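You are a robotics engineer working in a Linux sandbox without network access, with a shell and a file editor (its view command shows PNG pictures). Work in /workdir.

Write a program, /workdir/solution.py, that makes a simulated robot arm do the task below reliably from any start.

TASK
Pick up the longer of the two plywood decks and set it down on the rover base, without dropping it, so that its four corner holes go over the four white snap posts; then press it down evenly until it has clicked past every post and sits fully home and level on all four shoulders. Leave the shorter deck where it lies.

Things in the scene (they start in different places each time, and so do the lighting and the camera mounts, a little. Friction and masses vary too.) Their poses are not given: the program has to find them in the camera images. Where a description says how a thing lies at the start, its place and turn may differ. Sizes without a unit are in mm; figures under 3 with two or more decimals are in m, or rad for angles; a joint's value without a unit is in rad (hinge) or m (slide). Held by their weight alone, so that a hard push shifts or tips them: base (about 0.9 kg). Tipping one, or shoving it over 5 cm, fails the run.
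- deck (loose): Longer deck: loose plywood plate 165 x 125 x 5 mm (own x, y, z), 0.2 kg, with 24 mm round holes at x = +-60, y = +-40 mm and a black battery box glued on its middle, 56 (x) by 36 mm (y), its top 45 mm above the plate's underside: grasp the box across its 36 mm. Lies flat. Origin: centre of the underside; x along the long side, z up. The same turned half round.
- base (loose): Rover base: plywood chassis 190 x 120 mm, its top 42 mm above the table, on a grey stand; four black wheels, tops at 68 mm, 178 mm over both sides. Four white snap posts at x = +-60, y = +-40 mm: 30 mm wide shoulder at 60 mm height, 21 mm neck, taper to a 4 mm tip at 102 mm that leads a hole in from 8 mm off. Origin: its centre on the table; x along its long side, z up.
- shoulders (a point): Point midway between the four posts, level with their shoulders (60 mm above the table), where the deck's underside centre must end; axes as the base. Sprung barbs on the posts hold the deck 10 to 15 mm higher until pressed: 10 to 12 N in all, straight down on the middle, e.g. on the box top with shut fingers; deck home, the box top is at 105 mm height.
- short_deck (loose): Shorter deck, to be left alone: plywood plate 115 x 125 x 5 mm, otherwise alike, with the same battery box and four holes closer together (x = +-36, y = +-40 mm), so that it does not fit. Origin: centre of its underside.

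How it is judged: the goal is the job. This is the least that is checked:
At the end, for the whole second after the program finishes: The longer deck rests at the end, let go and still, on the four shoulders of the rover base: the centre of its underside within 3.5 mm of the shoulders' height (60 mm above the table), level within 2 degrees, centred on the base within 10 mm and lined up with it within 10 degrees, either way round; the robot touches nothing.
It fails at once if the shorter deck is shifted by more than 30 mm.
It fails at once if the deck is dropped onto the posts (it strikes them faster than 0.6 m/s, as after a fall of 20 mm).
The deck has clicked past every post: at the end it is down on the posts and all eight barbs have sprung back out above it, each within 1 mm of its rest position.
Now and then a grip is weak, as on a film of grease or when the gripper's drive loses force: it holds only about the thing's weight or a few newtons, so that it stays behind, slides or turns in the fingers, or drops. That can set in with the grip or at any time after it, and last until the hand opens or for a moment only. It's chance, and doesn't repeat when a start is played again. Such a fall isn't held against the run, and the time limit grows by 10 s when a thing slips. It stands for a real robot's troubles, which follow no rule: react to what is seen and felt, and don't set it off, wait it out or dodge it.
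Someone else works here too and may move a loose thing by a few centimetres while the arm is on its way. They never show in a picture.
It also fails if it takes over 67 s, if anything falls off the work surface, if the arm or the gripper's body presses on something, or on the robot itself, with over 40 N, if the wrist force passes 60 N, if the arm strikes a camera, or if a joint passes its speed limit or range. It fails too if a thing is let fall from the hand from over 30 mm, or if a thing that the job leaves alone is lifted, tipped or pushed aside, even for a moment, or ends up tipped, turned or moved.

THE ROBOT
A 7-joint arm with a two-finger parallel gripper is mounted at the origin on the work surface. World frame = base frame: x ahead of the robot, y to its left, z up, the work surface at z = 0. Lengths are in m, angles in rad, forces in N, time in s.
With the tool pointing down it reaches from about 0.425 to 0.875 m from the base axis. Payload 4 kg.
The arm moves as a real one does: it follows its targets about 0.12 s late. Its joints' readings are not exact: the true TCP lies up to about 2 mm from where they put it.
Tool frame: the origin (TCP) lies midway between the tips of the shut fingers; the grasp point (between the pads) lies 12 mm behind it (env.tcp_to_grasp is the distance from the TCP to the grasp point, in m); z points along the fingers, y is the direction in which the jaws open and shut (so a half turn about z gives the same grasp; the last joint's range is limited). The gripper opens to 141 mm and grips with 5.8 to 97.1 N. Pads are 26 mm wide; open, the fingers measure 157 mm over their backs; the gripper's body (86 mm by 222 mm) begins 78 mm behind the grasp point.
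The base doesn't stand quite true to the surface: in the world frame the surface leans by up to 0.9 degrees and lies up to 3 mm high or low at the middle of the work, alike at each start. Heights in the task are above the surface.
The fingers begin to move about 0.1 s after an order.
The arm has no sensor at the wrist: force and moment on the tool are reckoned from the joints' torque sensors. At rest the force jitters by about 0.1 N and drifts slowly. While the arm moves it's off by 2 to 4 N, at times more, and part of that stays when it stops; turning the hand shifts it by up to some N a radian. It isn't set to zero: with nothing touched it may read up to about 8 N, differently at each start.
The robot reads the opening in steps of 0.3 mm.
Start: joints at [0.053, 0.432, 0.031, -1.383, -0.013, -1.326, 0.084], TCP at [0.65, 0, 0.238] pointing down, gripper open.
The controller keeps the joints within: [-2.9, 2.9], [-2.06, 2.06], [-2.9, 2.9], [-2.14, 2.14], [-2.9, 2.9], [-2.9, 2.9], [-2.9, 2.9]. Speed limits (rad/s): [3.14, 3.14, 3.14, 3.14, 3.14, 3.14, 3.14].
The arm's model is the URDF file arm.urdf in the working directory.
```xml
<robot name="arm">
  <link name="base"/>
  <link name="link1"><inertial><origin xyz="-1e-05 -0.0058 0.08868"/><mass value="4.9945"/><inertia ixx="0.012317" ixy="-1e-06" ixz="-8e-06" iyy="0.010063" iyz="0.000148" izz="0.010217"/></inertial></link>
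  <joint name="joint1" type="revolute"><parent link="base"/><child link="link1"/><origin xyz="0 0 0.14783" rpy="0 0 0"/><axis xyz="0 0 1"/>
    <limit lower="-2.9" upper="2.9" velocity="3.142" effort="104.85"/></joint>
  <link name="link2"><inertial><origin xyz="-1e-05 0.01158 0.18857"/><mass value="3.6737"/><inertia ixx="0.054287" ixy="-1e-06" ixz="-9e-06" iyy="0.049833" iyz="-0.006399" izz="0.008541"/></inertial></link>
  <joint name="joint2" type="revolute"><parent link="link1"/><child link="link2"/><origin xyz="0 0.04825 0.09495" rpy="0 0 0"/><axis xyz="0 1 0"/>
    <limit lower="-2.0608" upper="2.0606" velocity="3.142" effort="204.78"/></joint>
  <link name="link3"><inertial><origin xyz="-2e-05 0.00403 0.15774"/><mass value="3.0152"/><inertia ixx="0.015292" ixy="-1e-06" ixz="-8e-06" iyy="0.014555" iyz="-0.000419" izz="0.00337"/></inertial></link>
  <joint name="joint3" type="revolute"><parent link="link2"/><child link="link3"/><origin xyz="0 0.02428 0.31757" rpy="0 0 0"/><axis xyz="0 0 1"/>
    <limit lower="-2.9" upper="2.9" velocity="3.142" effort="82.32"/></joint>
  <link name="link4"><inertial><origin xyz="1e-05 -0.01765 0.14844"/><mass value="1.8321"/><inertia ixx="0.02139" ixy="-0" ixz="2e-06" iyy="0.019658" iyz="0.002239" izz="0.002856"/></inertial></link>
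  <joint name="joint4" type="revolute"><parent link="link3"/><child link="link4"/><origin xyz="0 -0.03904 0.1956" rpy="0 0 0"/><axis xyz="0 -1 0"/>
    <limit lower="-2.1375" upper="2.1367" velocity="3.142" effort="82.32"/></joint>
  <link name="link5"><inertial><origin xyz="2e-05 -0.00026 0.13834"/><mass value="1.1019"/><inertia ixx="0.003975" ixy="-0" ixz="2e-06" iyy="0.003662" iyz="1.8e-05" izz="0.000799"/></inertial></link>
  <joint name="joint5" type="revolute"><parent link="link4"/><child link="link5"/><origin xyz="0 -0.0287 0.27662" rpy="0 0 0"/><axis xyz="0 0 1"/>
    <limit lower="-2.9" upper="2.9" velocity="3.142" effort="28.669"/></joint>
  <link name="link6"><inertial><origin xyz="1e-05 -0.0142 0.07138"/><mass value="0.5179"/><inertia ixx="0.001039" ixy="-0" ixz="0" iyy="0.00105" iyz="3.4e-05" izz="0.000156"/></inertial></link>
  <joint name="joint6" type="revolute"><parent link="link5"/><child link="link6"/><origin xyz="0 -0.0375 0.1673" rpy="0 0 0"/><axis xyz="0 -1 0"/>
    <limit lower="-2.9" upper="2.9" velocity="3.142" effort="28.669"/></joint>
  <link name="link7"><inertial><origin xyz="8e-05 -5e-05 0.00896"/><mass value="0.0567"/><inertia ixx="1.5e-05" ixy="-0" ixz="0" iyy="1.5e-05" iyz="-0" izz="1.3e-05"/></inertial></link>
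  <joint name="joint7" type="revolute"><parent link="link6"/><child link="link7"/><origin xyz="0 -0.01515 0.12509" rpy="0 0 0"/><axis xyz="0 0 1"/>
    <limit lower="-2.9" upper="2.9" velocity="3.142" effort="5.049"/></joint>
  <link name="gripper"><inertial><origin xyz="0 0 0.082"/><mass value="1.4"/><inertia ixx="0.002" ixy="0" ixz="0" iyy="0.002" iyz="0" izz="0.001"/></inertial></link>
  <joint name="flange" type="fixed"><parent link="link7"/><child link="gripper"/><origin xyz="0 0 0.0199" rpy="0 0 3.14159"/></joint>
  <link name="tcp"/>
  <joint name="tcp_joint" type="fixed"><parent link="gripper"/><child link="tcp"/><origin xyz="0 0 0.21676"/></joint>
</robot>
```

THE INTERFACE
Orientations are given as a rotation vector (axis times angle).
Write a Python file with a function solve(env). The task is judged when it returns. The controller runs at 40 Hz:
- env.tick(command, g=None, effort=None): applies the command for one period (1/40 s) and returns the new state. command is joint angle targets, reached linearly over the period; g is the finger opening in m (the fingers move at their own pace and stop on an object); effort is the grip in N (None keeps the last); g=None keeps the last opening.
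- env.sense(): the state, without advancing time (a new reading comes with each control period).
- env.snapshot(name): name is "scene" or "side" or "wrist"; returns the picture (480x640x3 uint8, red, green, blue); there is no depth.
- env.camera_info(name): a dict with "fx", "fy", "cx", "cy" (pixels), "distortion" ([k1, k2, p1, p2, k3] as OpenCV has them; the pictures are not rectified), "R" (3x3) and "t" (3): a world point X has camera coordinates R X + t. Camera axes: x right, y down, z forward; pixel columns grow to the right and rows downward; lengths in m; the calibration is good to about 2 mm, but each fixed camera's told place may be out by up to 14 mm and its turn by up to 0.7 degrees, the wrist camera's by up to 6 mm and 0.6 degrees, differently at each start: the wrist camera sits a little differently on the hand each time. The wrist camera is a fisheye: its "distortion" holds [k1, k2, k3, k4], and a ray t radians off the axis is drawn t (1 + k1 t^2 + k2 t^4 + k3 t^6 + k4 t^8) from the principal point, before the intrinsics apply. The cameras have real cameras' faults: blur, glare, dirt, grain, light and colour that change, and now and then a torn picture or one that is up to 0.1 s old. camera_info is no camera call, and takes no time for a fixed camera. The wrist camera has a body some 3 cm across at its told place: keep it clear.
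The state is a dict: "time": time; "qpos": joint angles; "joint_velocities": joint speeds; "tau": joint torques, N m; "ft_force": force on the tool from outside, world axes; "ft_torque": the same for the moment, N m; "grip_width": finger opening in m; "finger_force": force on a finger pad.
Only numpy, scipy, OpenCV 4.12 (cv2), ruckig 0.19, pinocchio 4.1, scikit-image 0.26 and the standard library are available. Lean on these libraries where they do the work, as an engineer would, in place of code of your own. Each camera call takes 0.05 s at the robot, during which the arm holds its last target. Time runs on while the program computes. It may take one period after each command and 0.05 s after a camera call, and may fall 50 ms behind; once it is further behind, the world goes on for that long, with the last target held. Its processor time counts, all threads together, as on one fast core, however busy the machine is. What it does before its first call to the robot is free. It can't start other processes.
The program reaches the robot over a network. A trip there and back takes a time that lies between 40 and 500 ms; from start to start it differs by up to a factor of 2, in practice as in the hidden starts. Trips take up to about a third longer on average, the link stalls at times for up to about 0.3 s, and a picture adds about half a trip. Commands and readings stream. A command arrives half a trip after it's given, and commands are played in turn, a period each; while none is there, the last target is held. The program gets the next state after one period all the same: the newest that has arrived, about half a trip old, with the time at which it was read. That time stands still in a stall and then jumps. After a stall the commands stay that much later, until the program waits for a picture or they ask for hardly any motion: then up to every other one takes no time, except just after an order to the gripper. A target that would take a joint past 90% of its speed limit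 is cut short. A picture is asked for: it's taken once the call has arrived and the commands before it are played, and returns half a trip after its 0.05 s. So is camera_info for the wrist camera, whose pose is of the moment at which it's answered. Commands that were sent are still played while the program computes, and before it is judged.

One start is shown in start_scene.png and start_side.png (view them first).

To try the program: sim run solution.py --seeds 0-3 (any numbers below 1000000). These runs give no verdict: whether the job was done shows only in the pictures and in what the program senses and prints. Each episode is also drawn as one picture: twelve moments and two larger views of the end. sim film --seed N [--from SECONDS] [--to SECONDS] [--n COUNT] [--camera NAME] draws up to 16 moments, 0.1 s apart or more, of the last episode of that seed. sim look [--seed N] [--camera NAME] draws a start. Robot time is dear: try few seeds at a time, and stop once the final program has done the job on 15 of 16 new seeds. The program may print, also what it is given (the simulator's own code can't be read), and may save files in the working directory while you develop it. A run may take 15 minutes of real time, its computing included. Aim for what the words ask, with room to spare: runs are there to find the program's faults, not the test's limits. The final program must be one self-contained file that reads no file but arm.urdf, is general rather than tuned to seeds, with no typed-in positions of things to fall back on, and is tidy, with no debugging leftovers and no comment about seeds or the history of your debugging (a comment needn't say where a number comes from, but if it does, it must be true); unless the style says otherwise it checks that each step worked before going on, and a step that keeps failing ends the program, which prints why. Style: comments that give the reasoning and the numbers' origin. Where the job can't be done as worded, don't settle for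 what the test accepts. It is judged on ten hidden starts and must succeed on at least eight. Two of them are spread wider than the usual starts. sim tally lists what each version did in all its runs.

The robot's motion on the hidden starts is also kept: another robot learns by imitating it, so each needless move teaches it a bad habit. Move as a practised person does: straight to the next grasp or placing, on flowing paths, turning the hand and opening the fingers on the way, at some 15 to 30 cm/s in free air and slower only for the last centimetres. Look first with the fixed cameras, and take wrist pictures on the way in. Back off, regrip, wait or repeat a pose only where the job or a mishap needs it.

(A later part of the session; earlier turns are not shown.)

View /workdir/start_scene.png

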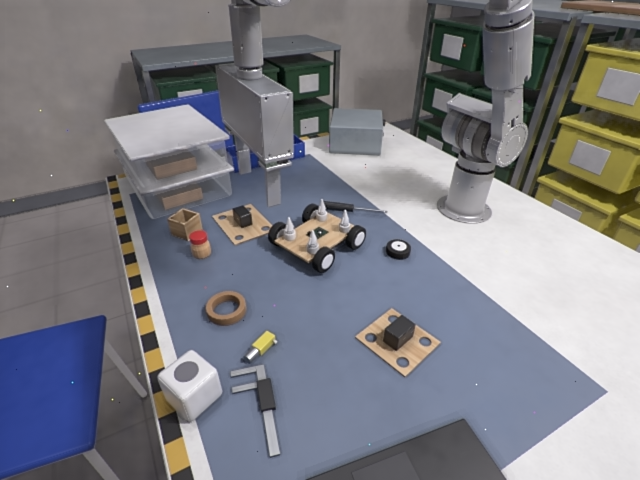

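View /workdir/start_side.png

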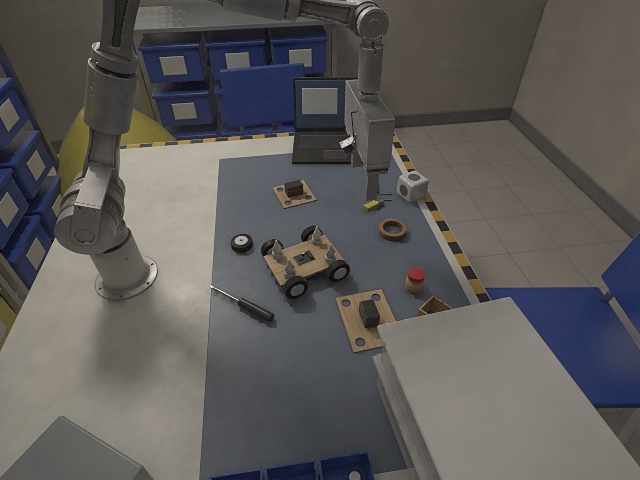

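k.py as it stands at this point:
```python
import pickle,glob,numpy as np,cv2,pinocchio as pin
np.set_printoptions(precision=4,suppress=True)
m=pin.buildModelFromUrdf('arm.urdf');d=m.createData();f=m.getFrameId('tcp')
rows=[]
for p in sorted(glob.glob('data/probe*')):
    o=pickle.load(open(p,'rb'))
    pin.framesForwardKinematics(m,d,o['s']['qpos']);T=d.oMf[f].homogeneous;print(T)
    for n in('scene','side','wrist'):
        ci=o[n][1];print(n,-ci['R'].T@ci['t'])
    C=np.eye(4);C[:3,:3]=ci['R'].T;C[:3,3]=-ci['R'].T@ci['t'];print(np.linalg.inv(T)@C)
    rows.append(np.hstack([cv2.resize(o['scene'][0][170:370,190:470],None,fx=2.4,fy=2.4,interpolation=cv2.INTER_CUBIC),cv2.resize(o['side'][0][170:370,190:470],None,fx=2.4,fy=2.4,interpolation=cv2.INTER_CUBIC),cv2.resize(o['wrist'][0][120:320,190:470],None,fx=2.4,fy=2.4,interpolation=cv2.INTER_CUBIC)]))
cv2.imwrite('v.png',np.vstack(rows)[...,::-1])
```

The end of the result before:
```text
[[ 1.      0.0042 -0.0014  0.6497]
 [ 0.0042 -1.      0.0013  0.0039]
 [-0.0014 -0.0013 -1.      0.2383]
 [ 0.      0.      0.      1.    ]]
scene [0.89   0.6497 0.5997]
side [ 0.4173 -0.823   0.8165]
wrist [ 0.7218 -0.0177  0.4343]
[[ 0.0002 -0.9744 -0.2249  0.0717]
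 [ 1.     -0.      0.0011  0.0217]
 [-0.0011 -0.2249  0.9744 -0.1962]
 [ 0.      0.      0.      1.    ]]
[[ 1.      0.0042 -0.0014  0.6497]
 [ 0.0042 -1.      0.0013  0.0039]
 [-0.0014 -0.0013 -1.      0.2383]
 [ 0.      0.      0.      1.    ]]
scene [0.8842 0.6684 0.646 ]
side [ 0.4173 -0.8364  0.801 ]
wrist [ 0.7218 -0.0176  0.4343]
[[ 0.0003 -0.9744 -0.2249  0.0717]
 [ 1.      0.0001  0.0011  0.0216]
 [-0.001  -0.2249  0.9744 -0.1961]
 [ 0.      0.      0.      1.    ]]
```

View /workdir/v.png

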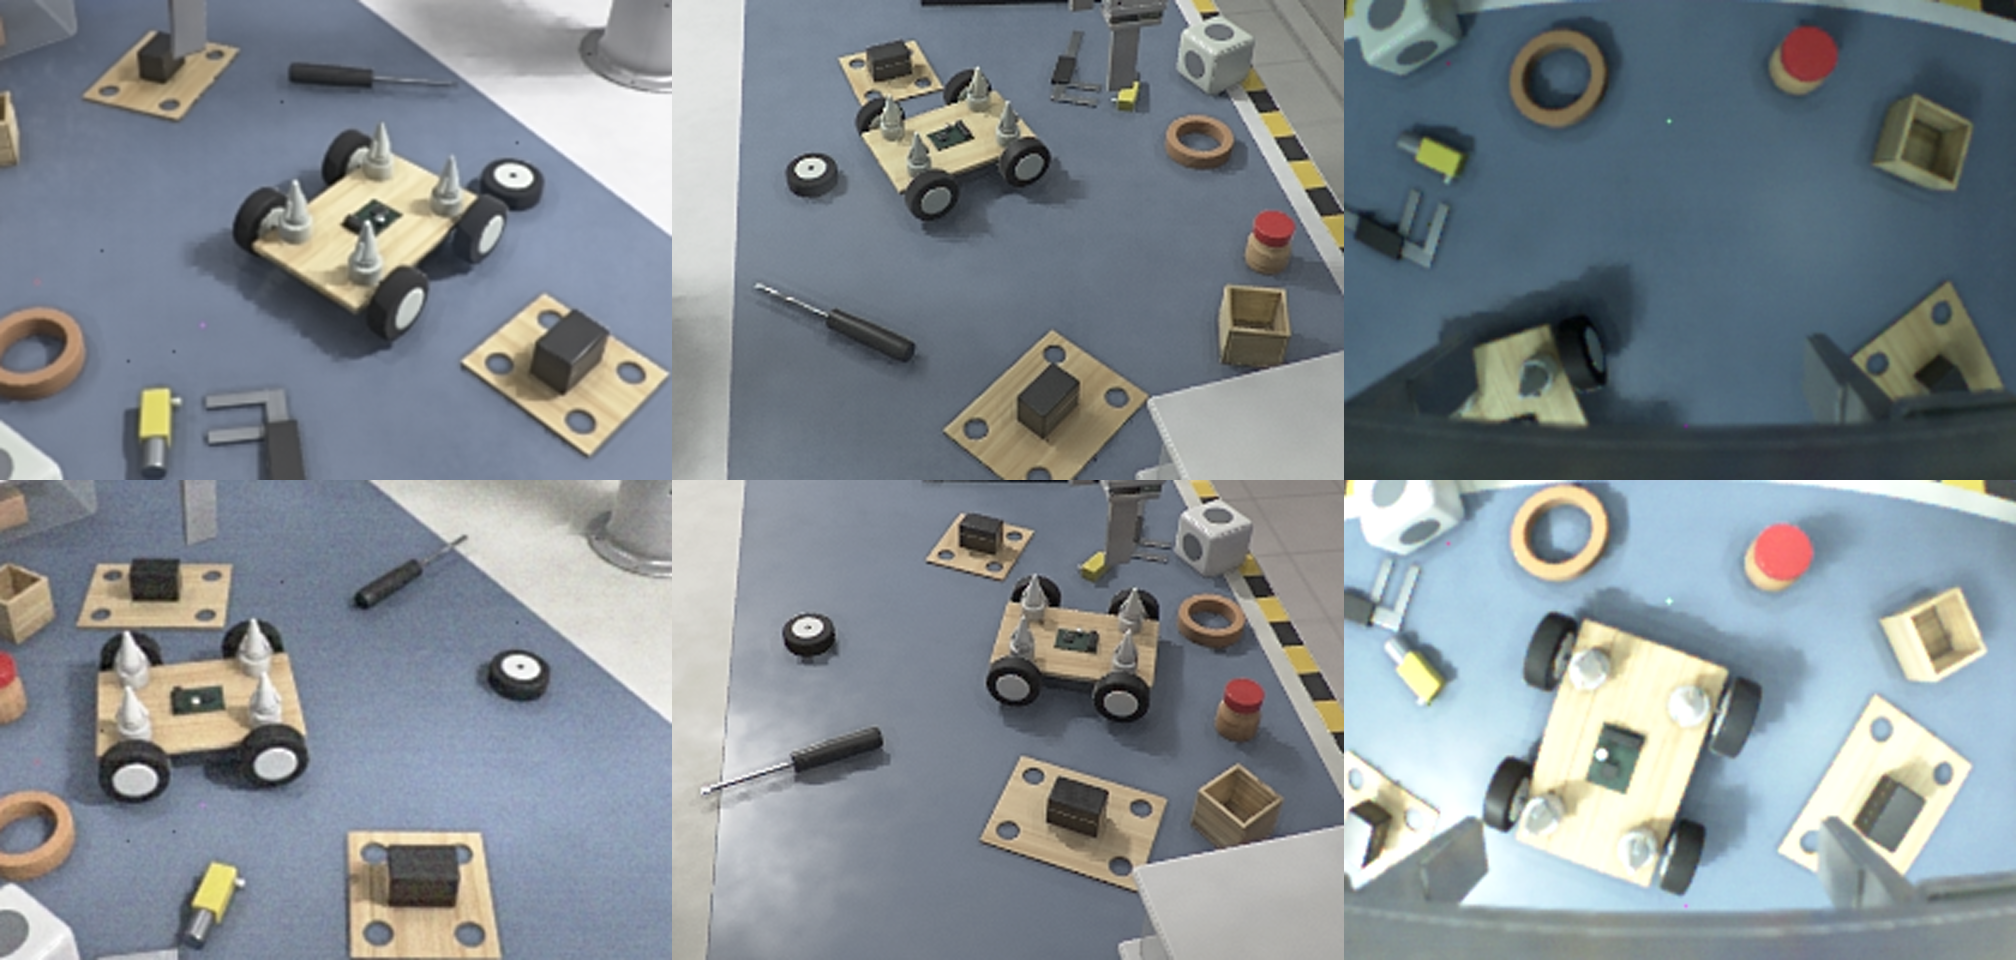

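```bash
cd /workdir; cat > vis.py <<'E'
import cv2
import numpy as np
import pinocchio as pin
from scipy.spatial import ConvexHull

cv2.setNumThreads(1)
MM = 1e-3

def pose(xyz, yaw=0.0):
    return pin.SE3(pin.rpy.rpyToMatrix(0.0, 0.0, yaw), np.array(xyz, float))

def moved(T, points):
    return points @ T.rotation.T + T.translation

def yaw_of(T):
    return np.arctan2(T.rotation[1, 0], T.rotation[0, 0])

WOOD, BLACK, WHITE, POST = range(4)
CONTRAST = np.array([[1.0, 0.2, -0.4], [-0.3, -0.4, -0.3], [0.3, 0.4, 0.3], [-1.0, 0.0, 1.3]], np.float32)

def rectangle(lx, ly, z, x=0.0, y=0.0):
    return MM * np.array([[x + a * lx / 2, y + b * ly / 2, z] for a, b in ((1, 1), (-1, 1), (-1, -1), (1, -1))])

def circle(x, y, z, r, n=16):
    a = np.arange(n) * 2 * np.pi / n
    return MM * np.c_[x + r * np.cos(a), y + r * np.sin(a), np.full(n, z)]

def upright_circle(x, y, z, r):
    return circle(x, z, y, r)[:, [0, 2, 1]]

class Model:
    def __init__(self):
        self.solids, self.planes, self.rows = [], [], []

    def edge(self, a, b, out, face1, face2, kind):
        length = np.linalg.norm(b - a)
        n = max(1, round(length / 0.006))
        for s in (np.arange(n) + 0.5) / n:
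            self.rows.append(np.r_[a + s * (b - a), (b - a) / length, out, face1, face2, kind])

    def rim(self, ring, up, kind, hole=False):
        up = np.array(up, float)
        for a, b in zip(ring, np.roll(ring, -1, 0)):
            out = np.cross(b - a, up)
            out *= np.sign(out @ (a - ring.mean(0))) * (-1 if hole else 1) / np.linalg.norm(out)
            self.edge(a, b, out, up, -up, kind)

    def solid(self, low, high, kind=None):
        corners = np.vstack([low, high])
        self.solids.append(corners)
        self.planes.append(np.unique(ConvexHull(corners).equations.round(6), axis=0))
        if kind is None:
            return
        n = len(low)
        axis = high.mean(0) - low.mean(0)
        axis /= np.linalg.norm(axis)
        side = np.cross(np.roll(low, -1, 0) - low, high - low)
        side *= (np.sign(side[0] @ (low[0] - low.mean(0))) / np.linalg.norm(side, axis=1))[:, None]
        for i in range(n):
            j = (i + 1) % n
            for a, b, f1, f2 in ((low[i], low[j], side[i], -axis), (high[i], high[j], side[i], axis), (low[j], high[j], side[i], side[j])):
                self.edge(a, b, f1 + f2, f1, f2, kind)

    def done(self):
        if self.rows:
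            rows = np.array(self.rows)
            self.point, self.along, self.out, self.face1, self.face2 = np.split(rows[:, :15], 5, axis=1)
            self.kind = rows[:, 15].astype(int)
        self.starts = np.cumsum([0] + [len(p) for p in self.planes[:-1]])
        self.planes = np.vstack(self.planes)
        return self

    def hides(self, T, points, eye, margin):
        inv = T.inverse()
        points, eye = moved(inv, points), inv.act(eye)
        rays = eye - points
        rays /= np.linalg.norm(rays, axis=1)[:, None]
        height = (points + 0.002 * rays) @ self.planes[:, :3].T + self.planes[:, 3] - margin
        slope = rays @ self.planes[:, :3].T + 1e-12
        at = -height / slope
        enter = np.maximum.reduceat(np.where(slope < 0, at, 0), self.starts, axis=1)
        leave = np.minimum.reduceat(np.where(slope > 0, at, np.inf), self.starts, axis=1)
        return (np.maximum(enter, 0) < leave).any(1)

CORNERS = ((1, 1), (-1, 1), (-1, -1), (1, -1))

def deck_model(length, hole_x):
    m = Model()
    m.face = rectangle(length, 125, 5)
    m.holes = [circle(a * hole_x, b * 40, 5, 12) for a, b in CORNERS]
    m.solid(rectangle(length, 125, 0), m.face)
    m.rim(m.face, (0, 0, 1), WOOD)
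    for hole in m.holes:
        m.rim(hole, (0, 0, 1), WOOD, hole=True)
    m.solid(rectangle(56, 36, 5), rectangle(56, 36, 45), BLACK)
    return m.done()

def base_model(wx=65, wr=30, wy=67, hub=19, px=46, py=32):
    m = Model()
    m.face = rectangle(190, 120, 42)
    m.holes = []
    m.solid(rectangle(190, 120, 37), m.face)
    m.rim(m.face, (0, 0, 1), WOOD)
    m.solid(rectangle(px, py, 42), rectangle(px, py, 44), BLACK)
    for a, b in CORNERS:
        x, y = 60 * a, 40 * b
        m.solid(circle(x, y, 42, 15), circle(x, y, 60, 15), POST)
        m.solid(circle(x, y, 60, 12), circle(x, y, 102, 3))
        m.solid(upright_circle(wx * a, wy * b, 68 - wr, wr), upright_circle(wx * a, 88 * b, 68 - wr, wr), BLACK)
        m.rim(upright_circle(wx * a, 89 * b, 68 - wr, hub), (0, b, 0), WHITE)
    return m.done()

def hand_model(opening):
    m = Model()
    m.solid(rectangle(86, 222, -90), rectangle(86, 222, -190))
    for s in (-1, 1):
        y = s * (opening / MM / 2 + 4)
        m.solid(rectangle(26, 8, 0, y=y), rectangle(30, 16, -90, y=y + 4 * s))
    return m.done()

DECK, SHORT_DECK, BASE = deck_model(165, 60), deck_model(115, 36), base_model()

class View:
    def __init__(self, image, info, world_from_camera, blockers=()):
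        self.image = cv2.GaussianBlur(image.astype(np.float32), (0, 0), 0.7)
        self.K = np.array([[info["fx"], 0, info["cx"]], [0, info["fy"], info["cy"]], [0, 0, 1]])
        self.D = np.asarray(info["distortion"], float)
        self.fisheye = len(self.D) == 4
        self.eye = world_from_camera.translation.copy()
        self.to_camera = world_from_camera.inverse()
        self.blockers = list(blockers)

    def project(self, points):
        p, zero = moved(self.to_camera, points)[:, None], np.zeros(3)
        if self.fisheye:
            uv, J = cv2.fisheye.projectPoints(p, zero, zero, self.K, self.D)
            J = J[:, 11:14]
        else:
            uv, J = cv2.projectPoints(p, zero, zero, self.K, self.D)
            J = J[:, 3:6]
        return uv[:, 0], J.reshape(-1, 2, 3) @ self.to_camera.rotation

    def from_above(self, corner, size, cell):
        H = np.c_[self.to_camera.rotation[:, :2] * cell, self.to_camera.act(corner)]
        lens = cv2.fisheye if self.fisheye else cv2
        maps = lens.initUndistortRectifyMap(self.K, self.D, np.linalg.inv(H), np.eye(3), size, cv2.CV_32FC1)
        return cv2.remap(self.image, *maps, cv2.INTER_LINEAR)

def woodness(rgb):
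    warm = (rgb[..., 0] - rgb[..., 2]) / (rgb[..., 0] + rgb[..., 2] + 30)
    return warm

CELL = 0.004
HALF = 31

def template(model, R, sight):
    """..."""
    centre = R @ model.face.mean(0)
    def drawn(points):
        p = points @ R.T - centre
        p = p[:, :2] - np.outer(p[:, 2], sight[:2] / sight[2])
        return cv2.convexHull(np.round((p / CELL + HALF) * 16).astype(np.int32))
    wood = np.zeros((2 * HALF + 1,) * 2, np.uint8)
    cv2.fillConvexPoly(wood, drawn(model.face * (0.975, 0.97, 1)), 1, shift=4)
    around = cv2.dilate(wood, np.ones((7, 7), np.uint8))
    for part in model.holes + model.solids[1:]:
        cv2.fillConvexPoly(wood, drawn(part), 0, shift=4)
    rest = around - wood
    return (wood / wood.sum() - rest / rest.sum()).astype(np.float32)

def search(view, model, centre, reach, rotations, count=1):
    z = centre[2] + model.face[0, 2]
    n = np.ceil(np.array(reach) / CELL).astype(int)
    corner = np.r_[centre[:2] - (n + HALF) * CELL, z]
    top = view.from_above(corner, tuple(2 * (n + HALF) + 1), CELL)
    warm = woodness(top)
    mat = np.percentile(warm[top[..., 1] > 0], 25) if top.any() else 0
    wood = np.clip((warm - mat - 0.08) / 0.14, 0, 1).astype(np.float32)
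    sight = view.eye - np.r_[centre[:2], z]
    scores = np.array([cv2.matchTemplate(wood, template(model, R, sight), cv2.TM_CCORR) for R in rotations])
    best, turn = scores.max(0), scores.argmax(0)
    found = []
    for _ in range(count):
        _, score, _, (i, j) = cv2.minMaxLoc(best)
        R = rotations[turn[j, i]]
        place = np.r_[centre[:2] + (np.array([i, j]) - n) * CELL, z] - R @ model.face.mean(0)
        found.append((score, pin.SE3(R, place)))
        cv2.circle(best, (i, j), 20, -1, -1)
    search.dbg = wood, top
    return found

def visible(view, model, T, others=()):
    sight = T.inverse().act(view.eye) - model.point
    a, b = (sight * model.face1).sum(1), (sight * model.face2).sum(1)
    rim = (model.face1 * model.face2).sum(1) < -0.99
    index = np.flatnonzero(np.where(rim, a > 0.25 * np.linalg.norm(sight, axis=1), a * b < 0))
    points = moved(T, model.point[index])
    hidden = model.hides(T, points, view.eye, -0.0003) | (moved(view.to_camera, points)[:, 2] < 0.03)
    for other, where in [*view.blockers, *others]:
        hidden |= other.hides(where, points, view.eye, 0.004)
    return index[~hidden]

def edge_offsets(view, model, T, index, span):
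    points = moved(T, model.point[index])
    uv, J = view.project(points)
    along = np.einsum("nij,nj->ni", J, model.along[index] @ T.rotation.T)
    normal = along[:, ::-1] * (1, -1) / np.linalg.norm(along, axis=1)[:, None]
    gain = np.einsum("ni,nij->nj", normal, J)
    sign = np.sign((gain * (model.out[index] @ T.rotation.T)).sum(1))[:, None]
    normal, gain = normal * sign, gain * sign
    steps = np.arange(-span - 1, span + 1.1, 0.5)
    line = (uv[:, None] + steps[:, None] * normal[:, None]).astype(np.float32)
    rgb = cv2.remap(view.image, line, None, cv2.INTER_LINEAR, borderMode=cv2.BORDER_REPLICATE)
    value = np.einsum("nsc,nc->ns", rgb, CONTRAST[model.kind[index]])
    fall = (value[:, :-2] - value[:, 2:]) / (rgb.mean((1, 2))[:, None] + 20)
    inner, steps = fall[:, 1:-1], steps[2:-2]
    peak = (inner >= fall[:, :-2]) & (inner > fall[:, 2:])
    k = (inner * peak * np.exp(-0.5 * (steps / span) ** 2)).argmax(1)
    rows = np.arange(len(k))
    a, b, c = fall[rows, k], fall[rows, k + 1], fall[rows, k + 2]
    offset = steps[k] + 0.25 * np.clip((a - c) / np.minimum(a - 2 * b + c, -1e-6), -1, 1)
    weight = np.clip((b - 0.02) / 0.05, 0, 1) * peak[rows, k]
    return offset, weight, np.c_[gain, np.cross(points - T.translation, gain)], uv, normal

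def fit(views, model, T, doubt, others=(), spans=(6, 5, 4, 3, 2, 2)):
    start, stiffness = T, 1 / np.array(doubt) ** 2
    for i, span in enumerate(spans):
        if i % 2 == 0:
            seen = [(v, visible(v, model, T, others)) for v in views]
            seen = [(v, index) for v, index in seen if len(index) > 10]
            if not seen:
                return T, 0.0, 0
        parts = [edge_offsets(v, model, T, index, span)[:3] for v, index in seen]
        offset, weight, J = (np.concatenate(x) for x in zip(*parts))
        strayed = np.r_[T.translation - start.translation, pin.log3(T.rotation @ start.rotation.T)]
        step = np.zeros(6)
        for _ in range(4):
            w = 0.5 * weight / (1 + ((offset - J @ step) / (0.35 * span)) ** 2)
            step = np.linalg.solve(J.T @ (J * w[:, None]) + np.diag(stiffness), J.T @ (w * offset) - stiffness * strayed)
        T = pin.SE3(pin.exp3(step[3:]) @ T.rotation, T.translation + step[:3])
    good = weight * (np.abs(offset - J @ step) < 1.0)
    return T, good.mean(), len(good)

ON_TABLE = (0.03, 0.03, 0.004, 0.012, 0.012, 0.3)

def turns(yaws):
    return [pin.rpy.rpyToMatrix(0.0, 0.0, y) for y in yaws]
E
cat > dbg.py <<'E'
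from vis import *
import pickle,glob,time
np.set_printoptions(precision=4,suppress=True,linewidth=160)
M=pin.buildModelFromUrdf('arm.urdf');Dd=M.createData();F=M.getFrameId('tcp')
def fk(q):
    pin.framesForwardKinematics(M,Dd,np.array(q));return Dd.oMf[F].copy()
def cam(ci): return pin.SE3(np.array(ci['R']),np.array(ci['t'])).inverse()
def show(T): return 'xyz %s rpy %s'%((T.translation*1000).round(1),np.degrees(pin.rpy.matrixToRpy(T.rotation)).round(1))
def overlay(raw,v,model,T,others=(),size=480,r=None):
    idx=visible(v,model,T,others)
    if len(idx)==0: return np.zeros((size,size,3),np.uint8)
    off,w,_,uv,nn=edge_offsets(v,model,T,idx,2)
    c=(uv.min(0)+uv.max(0))/2; r=r or (uv.max(0)-uv.min(0)).max()/2+12
    s=size/(2*r); A=np.array([[s,0,size/2-s*c[0]],[0,s,size/2-s*c[1]]])
    im=cv2.warpAffine(raw,A,(size,size),flags=cv2.INTER_CUBIC)
    for p,o,ww in zip(uv,off,w):
        cv2.circle(im,tuple(np.round((A@np.r_[p,1])*16).astype(int)),20,(0,255,0) if ww>.5 and abs(o)<1 else (255,0,0),-1,cv2.LINE_AA,4)
    return im
E
cat > t1.py <<'E'
from dbg import *
rows=[]
for p in sorted(glob.glob('data/probe*')):
    o=pickle.load(open(p,'rb')); H=fk(o['s']['qpos']); row=[]
    for n in('scene','side','wrist'):
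        v=View(o[n][0],o[n][1],cam(o[n][1]),[(hand_model(.141),H)])
        for name,m in(('deck',DECK),('short',SHORT_DECK),('base',BASE)):
            t=time.process_time()
            r=search(v,m,np.array([.6,0,0]),(.3,.5),turns(np.radians(np.arange(-90,90,10))),3)
            t1=time.process_time()
            for sc,T in r:
                T2,q,nn=fit([v],m,T,ON_TABLE); print(n,name,'%.2f %.2f'%(sc,q),nn,show(T2))
            print('   t',t1-t,(time.process_time()-t1)/3)
            if name=='base': row.append(overlay(o[n][0],v,m,fit([v],m,r[0][1],ON_TABLE)[0],size=640))
    rows.append(np.hstack(row))
cv2.imwrite('v.png',np.vstack(rows)[...,::-1])
E
OMP_NUM_THREADS=1 python t1.py
```

View /workdir/v.png

```text
scene deck 0.56 0.95 168 xyz [ 552.1 -245.7   -4.2] rpy [ 0.5 -0.3 38.7]
scene deck 0.45 0.51 201 xyz [422.2 323.   -3.6] rpy [ 0.3 -0.  12.8]
scene deck 0.32 0.25 204 xyz [503.9 121.6   0.1] rpy [-0.1  0.1 43.1]
   t 0.091100034 0.008496700666666671
scene short 0.59 0.93 175 xyz [445.6 328.3  -4. ] rpy [ 0.2  0.1 12.9]
scene short 0.50 0.40 143 xyz [ 541.9 -244.     2.5] rpy [ -0.3  -0.2 -52. ]
scene short 0.34 0.35 173 xyz [465.5 252.8  -0.7] rpy [ 0.  -0.  12.2]
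   t 0.041138150000000095 0.008222365999999962
scene base 0.58 0.70 324 xyz [507.6 130.7  -6.6] rpy [ 0.5 -0.2 18.9]
scene base 0.40 0.13 264 xyz [ 579.3 -188.6   -0.3] rpy [0.2 0.2 0.3]
scene base 0.40 0.11 294 xyz [ 807.4 -147.1    0. ] rpy [ 0.1  0.3 63. ]
   t 0.03356605700000004 0.01484424866666667
side deck 0.71 0.93 205 xyz [ 540.2 -272.4   -5.7] rpy [ 0.2  0.7 38.2]
side deck 0.46 0.37 194 xyz [432.3 331.6  -1.7] rpy [ -0.1  -0.3 -77.3]
side deck 0.32 0.45 196 xyz [489.4 149.3   1.2] rpy [ 0.1 -0.1 17.2]
   t 0.047758817999999925 0.00808881166666664
side short 0.54 0.92 167 xyz [440.8 314.9  -1.3] rpy [ 0.   0.3 11.8]
side short 0.52 0.55 182 xyz [ 521.3 -289.8   -1.2] rpy [-0.1 -0.1 37.8]
side short 0.31 0.22 180 xyz [ 618.1 -219.     1. ] rpy [  0.    0.2 -51.3]
   t 0.02764563799999986 0.00808313300000004
side base 0.61 0.75 307 xyz [500.6 115.5  -4.6] rpy [ 0.3  0.7 18.5]
side base 0.49 0.23 335 xyz [ 548.  -289.1   -2. ] rpy [-0.3 -0.  38. ]
side base 0.39 0.12 320 xyz [ 855.3 -159.5   -0. ] rpy [ -0.   -0.1 -55.2]
   t 0.03024944499999993 0.015097669666666702
wrist deck 0.39 0.00 0 xyz [ 540. -252.    0.] rpy [ 0. -0. 40.]
wrist deck 0.31 0.00 0 xyz [520. 148.   0.] rpy [  0.   0. -20.]
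wrist deck 0.25 0.11 206 xyz [ 785.8 -144.6   -1.3] rpy [ 0.  -0.1 46.7]
   t 0.029265066999999867 0.003020726333333353
wrist short 0.37 0.00 0 xyz [ 556. -244.    0.] rpy [  0.   0. -50.]
wrist short 0.32 0.00 0 xyz [536. 144.   0.] rpy [  0.   0. -20.]
wrist short 0.24 0.14 185 xyz [812.7 105.4  -2.3] rpy [  0.   -0.  -27.7]
   t 0.028210615999999966 0.0030218156666666682
wrist base 0.33 0.00 59 xyz [560. 124.   0.] rpy [  0.   0. -60.]
wrist base 0.31 0.28 22 xyz [ 535.2 -240.6    0. ] rpy [-0.  -0.  38.1]
wrist base 0.28 0.09 343 xyz [855.5 -79.1   1.3] rpy [ -0.1  -0.1 -46.8]
   t 0.032924328 0.011212156666666603
scene deck 0.62 0.97 192 xyz [ 586.7 -193.    -1.8] rpy [  0.1   0.6 -29. ]
scene deck 0.54 0.31 206 xyz [548.1 283.7  -2.2] rpy [-0.1 -0.2 60.7]
scene deck 0.43 0.40 195 xyz [ 693.  -246.3   -0.7] rpy [  0.    0.1 -27.4]
   t 0.027086634 0.008556597000000036
scene short 0.66 0.89 180 xyz [557.  304.9   3.1] rpy [ -0.3   0.6 -29.8]
scene short 0.45 0.58 168 xyz [ 608.9 -202.8   -0.7] rpy [  0.1   0.2 -29.3]
scene short 0.38 0.29 156 xyz [ 675.3 -248.5   -0.4] rpy [ -0.    0.2 -43.2]
   t 0.027664424999999992 0.00785087266666662
scene base 0.60 0.70 311 xyz [636.   39.3  -2.2] rpy [ -0.4   0.6 -19.3]
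scene base 0.42 0.13 304 xyz [ 744.3 -203.7   -0.1] rpy [  0.    0.  -28.4]
scene base 0.40 0.16 302 xyz [ 751.8 -406.3    0.1] rpy [-0.1  0.1 43.6]
   t 0.044387262999999955 0.017966150000000052
side deck 0.65 0.94 206 xyz [ 591.9 -191.2   -4.3] rpy [ -0.1   0.4 -29.9]
side deck 0.47 0.43 189 xyz [570.5 329.8  -2.9] rpy [-0.6  0.3 58.4]
side deck 0.36 0.30 206 xyz [652.5  99.9  -1.3] rpy [-0.   0.4 69.2]
   t 0.02937338700000014 0.011102661999999949
side short 0.59 0.98 162 xyz [561.2 309.8  -0.5] rpy [ -0.    0.4 -30.1]
side short 0.48 0.34 182 xyz [ 605.  -209.1    2.8] rpy [ 0.1 -0.6 60.5]
side short 0.34 0.29 168 xyz [651.4  81.6  -0.5] rpy [  0.   -0.2 -25.1]
   t 0.026995273000000042 0.00844107533333327
side base 0.70 0.80 309 xyz [641.1  45.3  -5.6] rpy [  0.4   0.3 -20. ]
side base 0.37 0.10 327 xyz [ 569.1 -209.1   -0.2] rpy [ -0.2   0.  -53.9]
side base 0.36 0.16 306 xyz [807.7  52.3   0. ] rpy [-0.2 -0.2 -0.6]
   t 0.030350847000000236 0.015360788999999967
wrist deck 0.25 0.38 127 xyz [658.7  46.2   4.9] rpy [  0.3  -0.1 -20.1]
wrist deck 0.23 0.08 206 xyz [899.5  63.3  -0.4] rpy [ 0.  -0.1 55.1]
wrist deck 0.23 0.94 65 xyz [ 595.  -182.    -0.6] rpy [  0.1   0.  -30.2]
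   t 0.027227851000000136 0.006544345666666729
wrist short 0.24 0.67 76 xyz [ 614.9 -187.8    0.3] rpy [-0.   0.  59.8]
wrist short 0.23 0.20 185 xyz [877.9 -72.1   0.2] rpy [ -0.    0.  -91.3]
wrist short 0.22 0.18 188 xyz [896.  148.1   0.7] rpy [-0.  -0.  36.2]
   t 0.029279126000000044 0.006672492000000012
wrist base 0.39 0.78 200 xyz [646.   49.2  -0.5] rpy [ -0.3  -0.  -20.8]
wrist base 0.23 0.12 325 xyz [880.5 130.7   0.1] rpy [ 0.  0. 62.]
wrist base 0.22 0.09 333 xyz [ 784.6 -148.8    0.8] rpy [-0.  -0.  75.7]
   t 0.03380136200000017 0.01245127333333329
```

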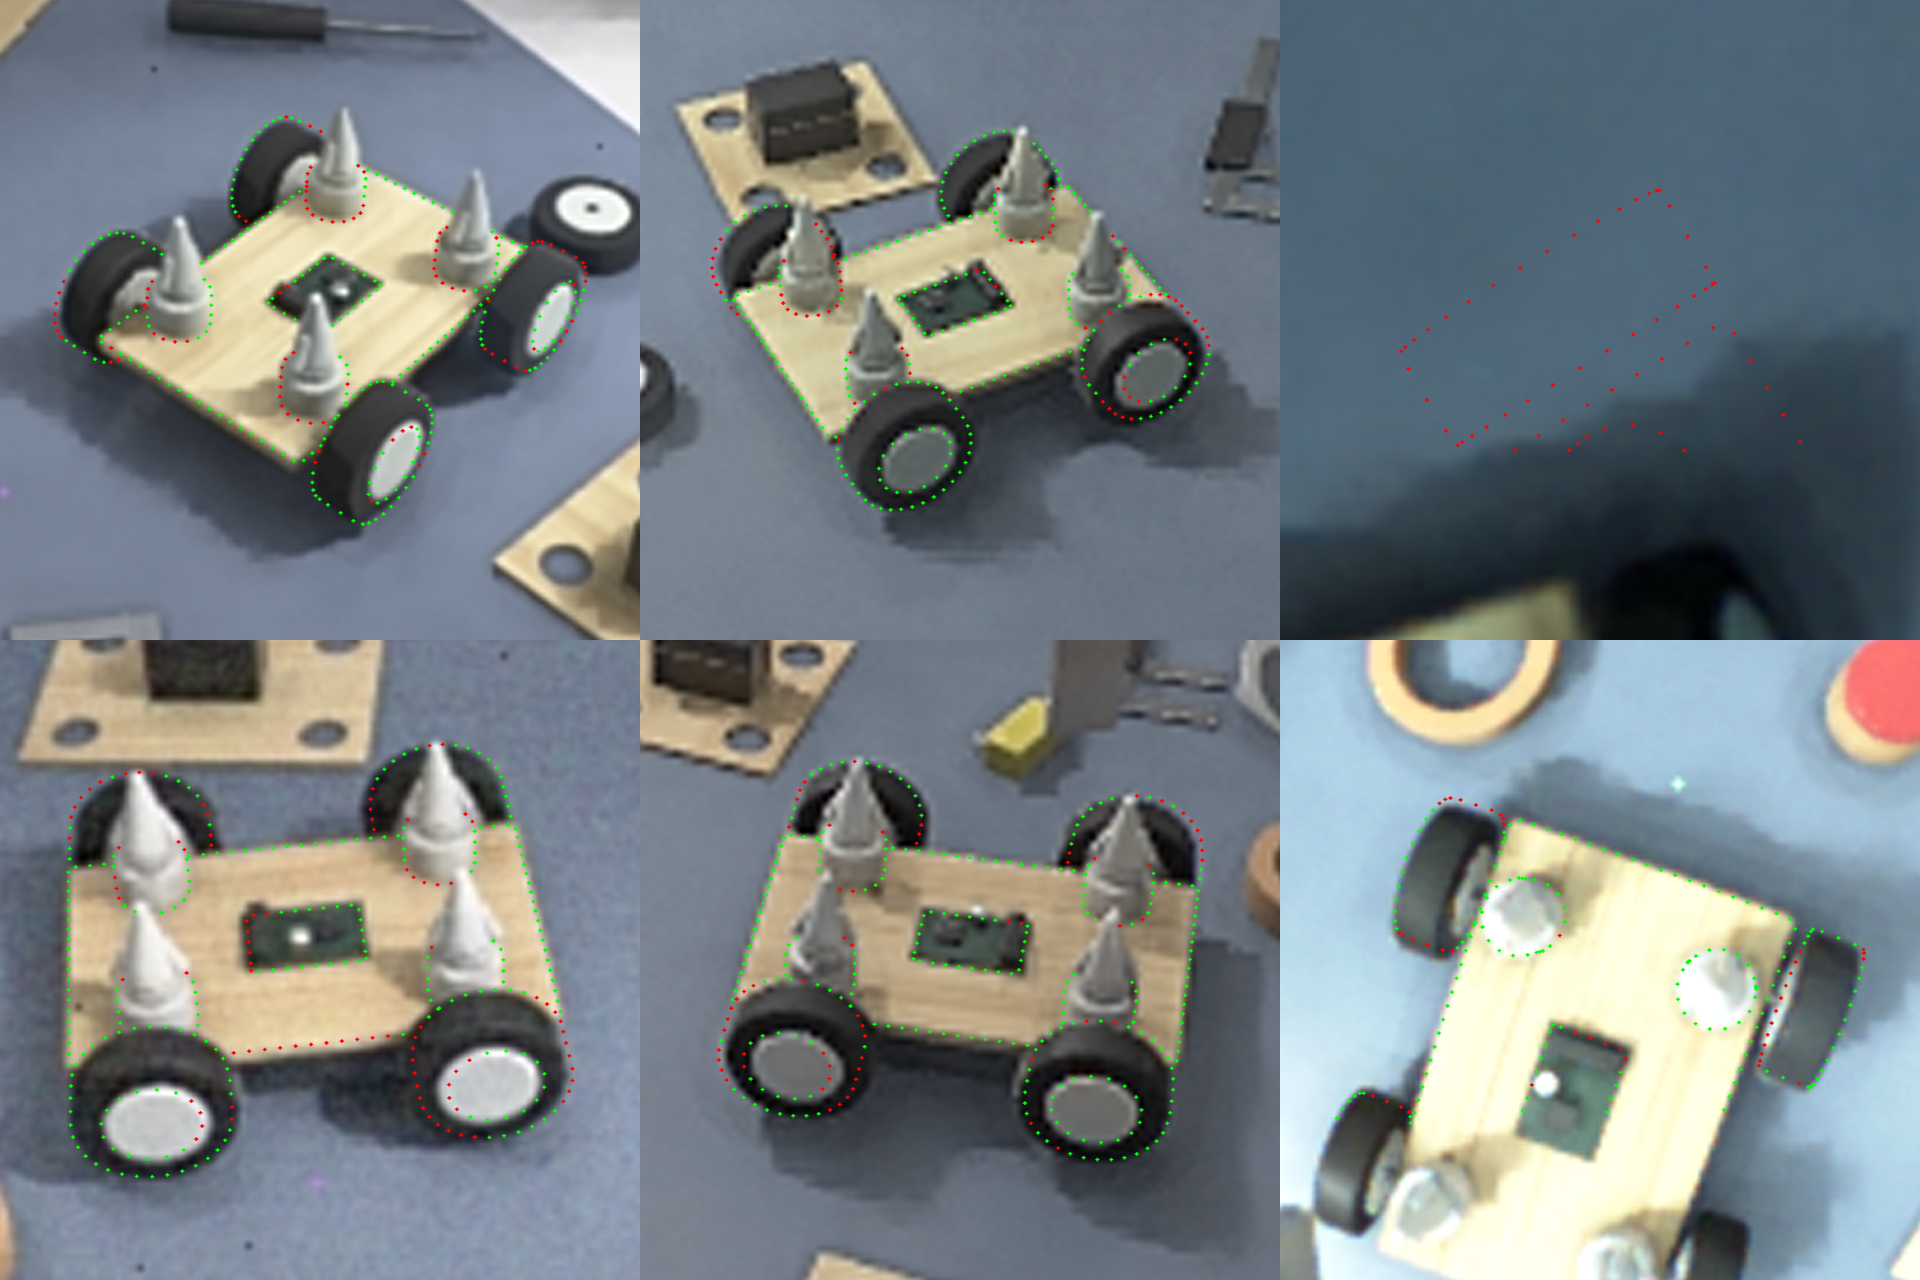

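```bash
cd /workdir; cat > exp.py <<'E'
import ruckig
DT = 1 / 40
DOWN = np.diag([1.0, -1.0, -1.0])

def hand_pose(x):
    return pin.SE3(pin.exp3(np.r_[x[3:5], 0]) @ pin.rpy.rpyToMatrix(0.0, 0.0, x[5]) @ DOWN, np.array(x[:3]))

def coordinates(T, near):
    R = T.rotation @ DOWN
    axis = np.cross((0, 0, 1), R[:, 2])
    lean = axis * np.arccos(min(R[2, 2], 1)) / max(np.linalg.norm(axis), 1e-9)
    flat = pin.exp3(-lean) @ R
    yaw = np.arctan2(flat[1, 0], flat[0, 0])
    return np.r_[T.translation, lean[:2], near + (yaw - near + np.pi) % (2 * np.pi) - np.pi]

def half_turn_near(yaw, near):
    return near + (yaw - near + np.pi / 2) % np.pi - np.pi / 2

def stroke(delta, speed):
    size = max(np.linalg.norm(delta[:3]), np.linalg.norm(delta[3:]) * speed / 1.4, 1e-6)
    ask, plan = ruckig.InputParameter(1), ruckig.Trajectory(1)
    ask.target_position, ask.max_velocity, ask.max_acceleration, ask.max_jerk = [size], [speed], [0.8], [4.0]
    ruckig.Ruckig(1).calculate(ask, plan)
    times = np.arange(np.ceil(plan.duration / DT) + 1) * DT
    return np.outer(np.diff([plan.at_time(min(t, plan.duration))[0][0] / size for t in times]), delta)

def path(start, legs):
    steps, here = np.zeros((0, 6)), start
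    for goal, speed, overlap in legs:
        new = stroke(goal - here, speed)
        first = max(len(steps) - round(overlap / DT), len(steps) - len(new), 0)
        steps = np.vstack([steps, np.zeros((first + len(new) - len(steps), 6))])
        steps[first:] += new
        here = goal
    return start + np.cumsum(steps, axis=0)

class Arm:
    def __init__(self, env):
        self.model = pin.buildModelFromUrdf("arm.urdf")
        self.data, self.tcp = self.model.createData(), self.model.getFrameId("tcp")
        self.env = env
        self.state = env.sense()
        self.q = np.array(self.state["qpos"])
        self.x = coordinates(self.fk(self.q), 0.0)
        self.mount = None
        self.info = {n: env.camera_info(n) for n in ("scene", "side", "wrist")}
        self.mount = self.hand().inverse() * self.told("wrist")
    def told(self, n):
        return pin.SE3(np.array(self.info[n]["R"]), np.array(self.info[n]["t"])).inverse()
    def fk(self, q):
        pin.framesForwardKinematics(self.model, self.data, q)
        return self.data.oMf[self.tcp].copy()
    def hand(self):
        return self.fk(np.array(self.state["qpos"]))
    def tick(self, x, g=None, effort=None):
        goal, q = hand_pose(x), self.q
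        for _ in range(3):
            T = self.fk(q)
            error = np.r_[goal.translation - T.translation, pin.log3(goal.rotation @ T.rotation.T)]
            J = pin.computeFrameJacobian(self.model, self.data, q, self.tcp, pin.LOCAL_WORLD_ALIGNED)
            q = q + J.T @ np.linalg.solve(J @ J.T + 1e-5 * np.eye(6), error)
        self.q, self.x = q, np.array(x)
        self.state = self.env.tick(q, g, effort)
    def move(self, legs, g=None, effort=None):
        for x in path(self.x, legs):
            self.tick(x, g, effort)
    def wait(self, t, g=None, effort=None):
        for _ in range(round(t/DT)): self.tick(self.x, g, effort)
    def look(self, name):
        image = self.env.snapshot(name)
        self.state = self.env.sense()
        hand = self.hand()
        where = hand * self.mount if name == "wrist" else self.told(name)
        return View(image, self.info[name], where, [(hand_model(self.state["grip_width"]), hand)])

def show(T): return 'xyz %s rpy %s'%((T.translation*1000).round(1),np.degrees(pin.rpy.matrixToRpy(T.rotation)).round(1))
def locate(view, model, centre, reach, yaws, count=1, others=()):
    r=[fit([view], model, T, ON_TABLE, others) for s,T in search(view, model, centre, reach, turns(yaws), count)]
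    return max(r,key=lambda a:a[1])

def solve(env):
    arm = Arm(env)
    views=[arm.look("scene"),arm.look("side")]
    ALL=np.radians(np.arange(-90,90,10))
    res={}
    for n,m in (('deck',DECK),('base',BASE)):
        r=[locate(v,m,np.array([.6,0,0]),(.3,.5),ALL,2) for v in views]
        for a in r: print(n,show(a[0]),a[1:])
        res[n]=max(r,key=lambda a:a[1])[0]
    deck,base=res['deck'],res['base']
    by=half_turn_near(yaw_of(base),0); dy=half_turn_near(yaw_of(deck),by/2)
    arm.move([(np.r_[deck.translation[:2],0.13,0,0,dy],0.28,0)],g=0.10)
    v=arm.look('wrist')
    deck,q,n=locate(v,DECK,deck.translation*(1,1,0),(.06,.06),dy+np.radians(np.arange(-30,31,10))); print('deck',show(deck),q,n)
    assert q>.6
    dy=half_turn_near(yaw_of(deck),dy)
    arm.move([(np.r_[deck.translation[:2],0.08,0,0,dy],0.2,0),(np.r_[deck.translation[:2],0.02,0,0,dy],0.15,.3)],g=0.08)
    arm.wait(.8,g=0,effort=40)
    v=arm.look('wrist')
    deck=pose(deck.translation,dy)
    deck,q,n=fit([v],DECK,deck,ON_TABLE); print('deck held',show(deck),q,n)
    held=arm.hand().inverse()*deck; print(show(held),arm.state['grip_width'])
    up=arm.x.copy(); up[2]=0.15
    d=base.translation[:2]-up[:2]; d/=np.linalg.norm(d)
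    arm.move([(up,.25,0),(np.r_[base.translation[:2]-0.11*d,.15,0,0,by],.25,.35)])
    v=arm.look('wrist')
    deck,q,n=fit([v],DECK,arm.hand()*held,ON_TABLE); held=arm.hand().inverse()*deck; print('held',show(held),q,n)
    base,q,n=locate(v,BASE,base.translation*(1,1,0),(.06,.06),by+np.radians(np.arange(-20,21,10)),2,[(DECK,deck)]); print('base',show(base),q,n)
    assert q>.5
    by=half_turn_near(yaw_of(base),by)
    hy=yaw_of(pin.SE3(DOWN,np.zeros(3))*held)
    xy=base.translation[:2]-(hand_pose([0,0,0,0,0,by-hy]).rotation@held.translation)[:2]
    at=lambda z: np.r_[xy,z+0.02,0,0,by-hy]
    arm.move([(at(.125),.2,0)]); arm.wait(.2)
    v=arm.look('wrist')
    arm.move([(at(.108),.1,0)])
    f0=arm.state['ft_force'][2]
    while arm.x[2]>0.02+0.045:
        F=arm.state['ft_force'][2]-f0
        if F>24: break
        x=arm.x.copy(); x[2]-=DT*(0.02 if x[2]>.102 else 0.008); arm.tick(x)
    arm.wait(.5)
    v=arm.look('wrist')
    arm.wait(.6,g=.07)
    v=arm.look('wrist')
    arm.move([(at(.14),.2,0)]); arm.wait(.2)
    arm.look('wrist');arm.look('scene');arm.look('side')
E
cat > wrap.py <<'E'

import pickle as _pk, time as _tm, builtins as _b
_solve = solve
class _Env:
    def __init__(s, env): s.e=env; s.log={'ticks':[],'pics':[],'info':{},'out':[]}; s.tcp_to_grasp=env.tcp_to_grasp
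    def sense(s): return s.e.sense()
    def tick(s,q,g=None,effort=None):
        st=s.e.tick(q,g,effort); s.log['ticks'].append((np.array(q),g,effort,st)); return st
    def snapshot(s,n):
        im=s.e.snapshot(n); s.log['pics'].append((n,im,s.e.sense(),len(s.log['ticks']))); return im
    def camera_info(s,n):
        c=s.e.camera_info(n); s.log['info'].setdefault(n,(c,s.e.sense())); return c
def solve(env):
    e=_Env(env); tag=str(int(_tm.time()*1000)%10**9)
    try: _solve(e)
    finally:
        print('log',tag); _pk.dump(e.log,open(f'data/run_{tag}.pkl','wb'))
E
cat vis.py exp.py wrap.py > dev.py; sim run dev.py --seeds 2-4
```

```text
seed 2: ran (17.88 s, 0.18 s of it while the program computed)
  peaks (forces smoothed over 0.04 s; joint_speed as a share of its limit): {'wrist_N': 27.9, 'joint_speed': 0.53}; upsets: ['deck was moved 19 mm at 1.6 s']
  printed:
    deck xyz [611.9 194.6  -7.6] rpy [ -0.    0.8 -67.3] (np.float32(0.8785483), 202)
    deck xyz [627.3 195.5   0. ] rpy [ -0.    0.3 -67.4] (np.float32(0.896786), 196)
    base xyz [552.6  24.   -8. ] rpy [ 0.4 -0.3 -4.1] (np.float32(0.6745944), 307)
    base xyz [566.1  20.9  -4.8] rpy [ 0.8  0.1 -5.4] (np.float32(0.76499766), 322)
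    deck xyz [629.6 176.3  -4.4] rpy [ -0.3  -0.  -69.3] 0.8442623 122
    deck held xyz [630.6 175.   -4.3] rpy [  0.1  -0.  -68.5] 0.84209687 85
    xyz [ 1.6  0.5 24.5] rpy [179.9   0.   -0.5] 0.035862
    held xyz [ 1.5  0.4 24.8] rpy [ 1.799e+02  0.000e+00 -1.000e-01] 0.92941177 85
    base xyz [554.4  -9.   -3.9] rpy [ 0.3  0.2 -9.2] 0.89705884 68
    log 217504601
seed 3: ran (18.82 s, 0.23 s of it while the program computed)
  peaks (forces smoothed over 0.04 s; joint_speed as a share of its limit): {'wrist_N': 32.43, 'joint_speed': 0.24}; upsets: ['deck was moved 25 mm at 1.6 s']
  printed:
    deck xyz [ 503.4 -266.2   -0.8] rpy [-0.   0.2  2.8] (np.float32(1.0), 170)
    deck xyz [ 502.1 -274.3   -6.8] rpy [-0.3  0.1  1.7] (np.float32(0.9951456), 206)
    base xyz [590.8  88.4  -4.5] rpy [ -0.4  -0.1 -10.6] (np.float32(0.7017616), 317)
    base xyz [594.5  83.1  -9. ] rpy [ -0.    0.1 -11.9] (np.float32(0.77347356), 307)
    deck xyz [ 487.1 -248.4   -2.3] rpy [0.1 0.  1.8] 0.90217394 92
    deck held xyz [ 485.1 -246.7   -0.7] rpy [-0.   0.   1.8] 0.974359 78
    xyz [-2.7 -2.  20.9] rpy [-1.8e+02 -1.0e-01 -3.0e-01] 0.035862
    held xyz [-2.8 -1.8 20.1] rpy [ 1.8e+02 -1.0e-01 -4.0e-01] 0.879946 78
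    base xyz [592.5  89.1  -0.6] rpy [ -0.1   0.2 -12.5] 0.6476842 99
    log 217504601
seed 4: ran (19.69 s, 0.17 s of it while the program computed)
  peaks (forces smoothed over 0.04 s; joint_speed as a share of its limit): {'wrist_N': 4.23, 'joint_speed': 0.56}
  printed:
    deck xyz [479.2 214.2   3.4] rpy [ -1.   -0.  -82.8] (np.float32(0.98), 200)
    deck xyz [479.2 215.6   0.7] rpy [ -0.1   0.5 -83.3] (np.float32(0.9368932), 206)
    base xyz [591.3 -23.6   0.7] rpy [-0.6  0.5 -8.5] (np.float32(0.7475398), 310)
    base xyz [590.1 -21.6  -5. ] rpy [ 0.6  0.4 -9.3] (np.float32(0.76058906), 315)
    deck xyz [488.4 218.8  -3.8] rpy [  0.1   0.  -84.8] 0.9607843 102
    deck held xyz [489.2 217.2  -5.1] rpy [  0.    0.1 -84.4] 0.9529412 85
    xyz [ 1.7 -0.3 25.3] rpy [ 1.8e+02 -1.0e-01 -4.0e-01] 0.035862
    held xyz [ 1.6 -2.2 25.2] rpy [ 1.8e+02 -1.0e-01  0.0e+00] 0.057458214 85
    base xyz [598.9 -14.4  -8.1] rpy [ 0.7  0.4 -9.1] 0.7565294 199
    log 217504602
seed 2 drawn, picture: /workdir/pics/film_5_2.png
seed 3 drawn, picture: /workdir/pics/film_5_3.png
seed 4 drawn, picture: /workdir/pics/film_5_4.png
3 run
```

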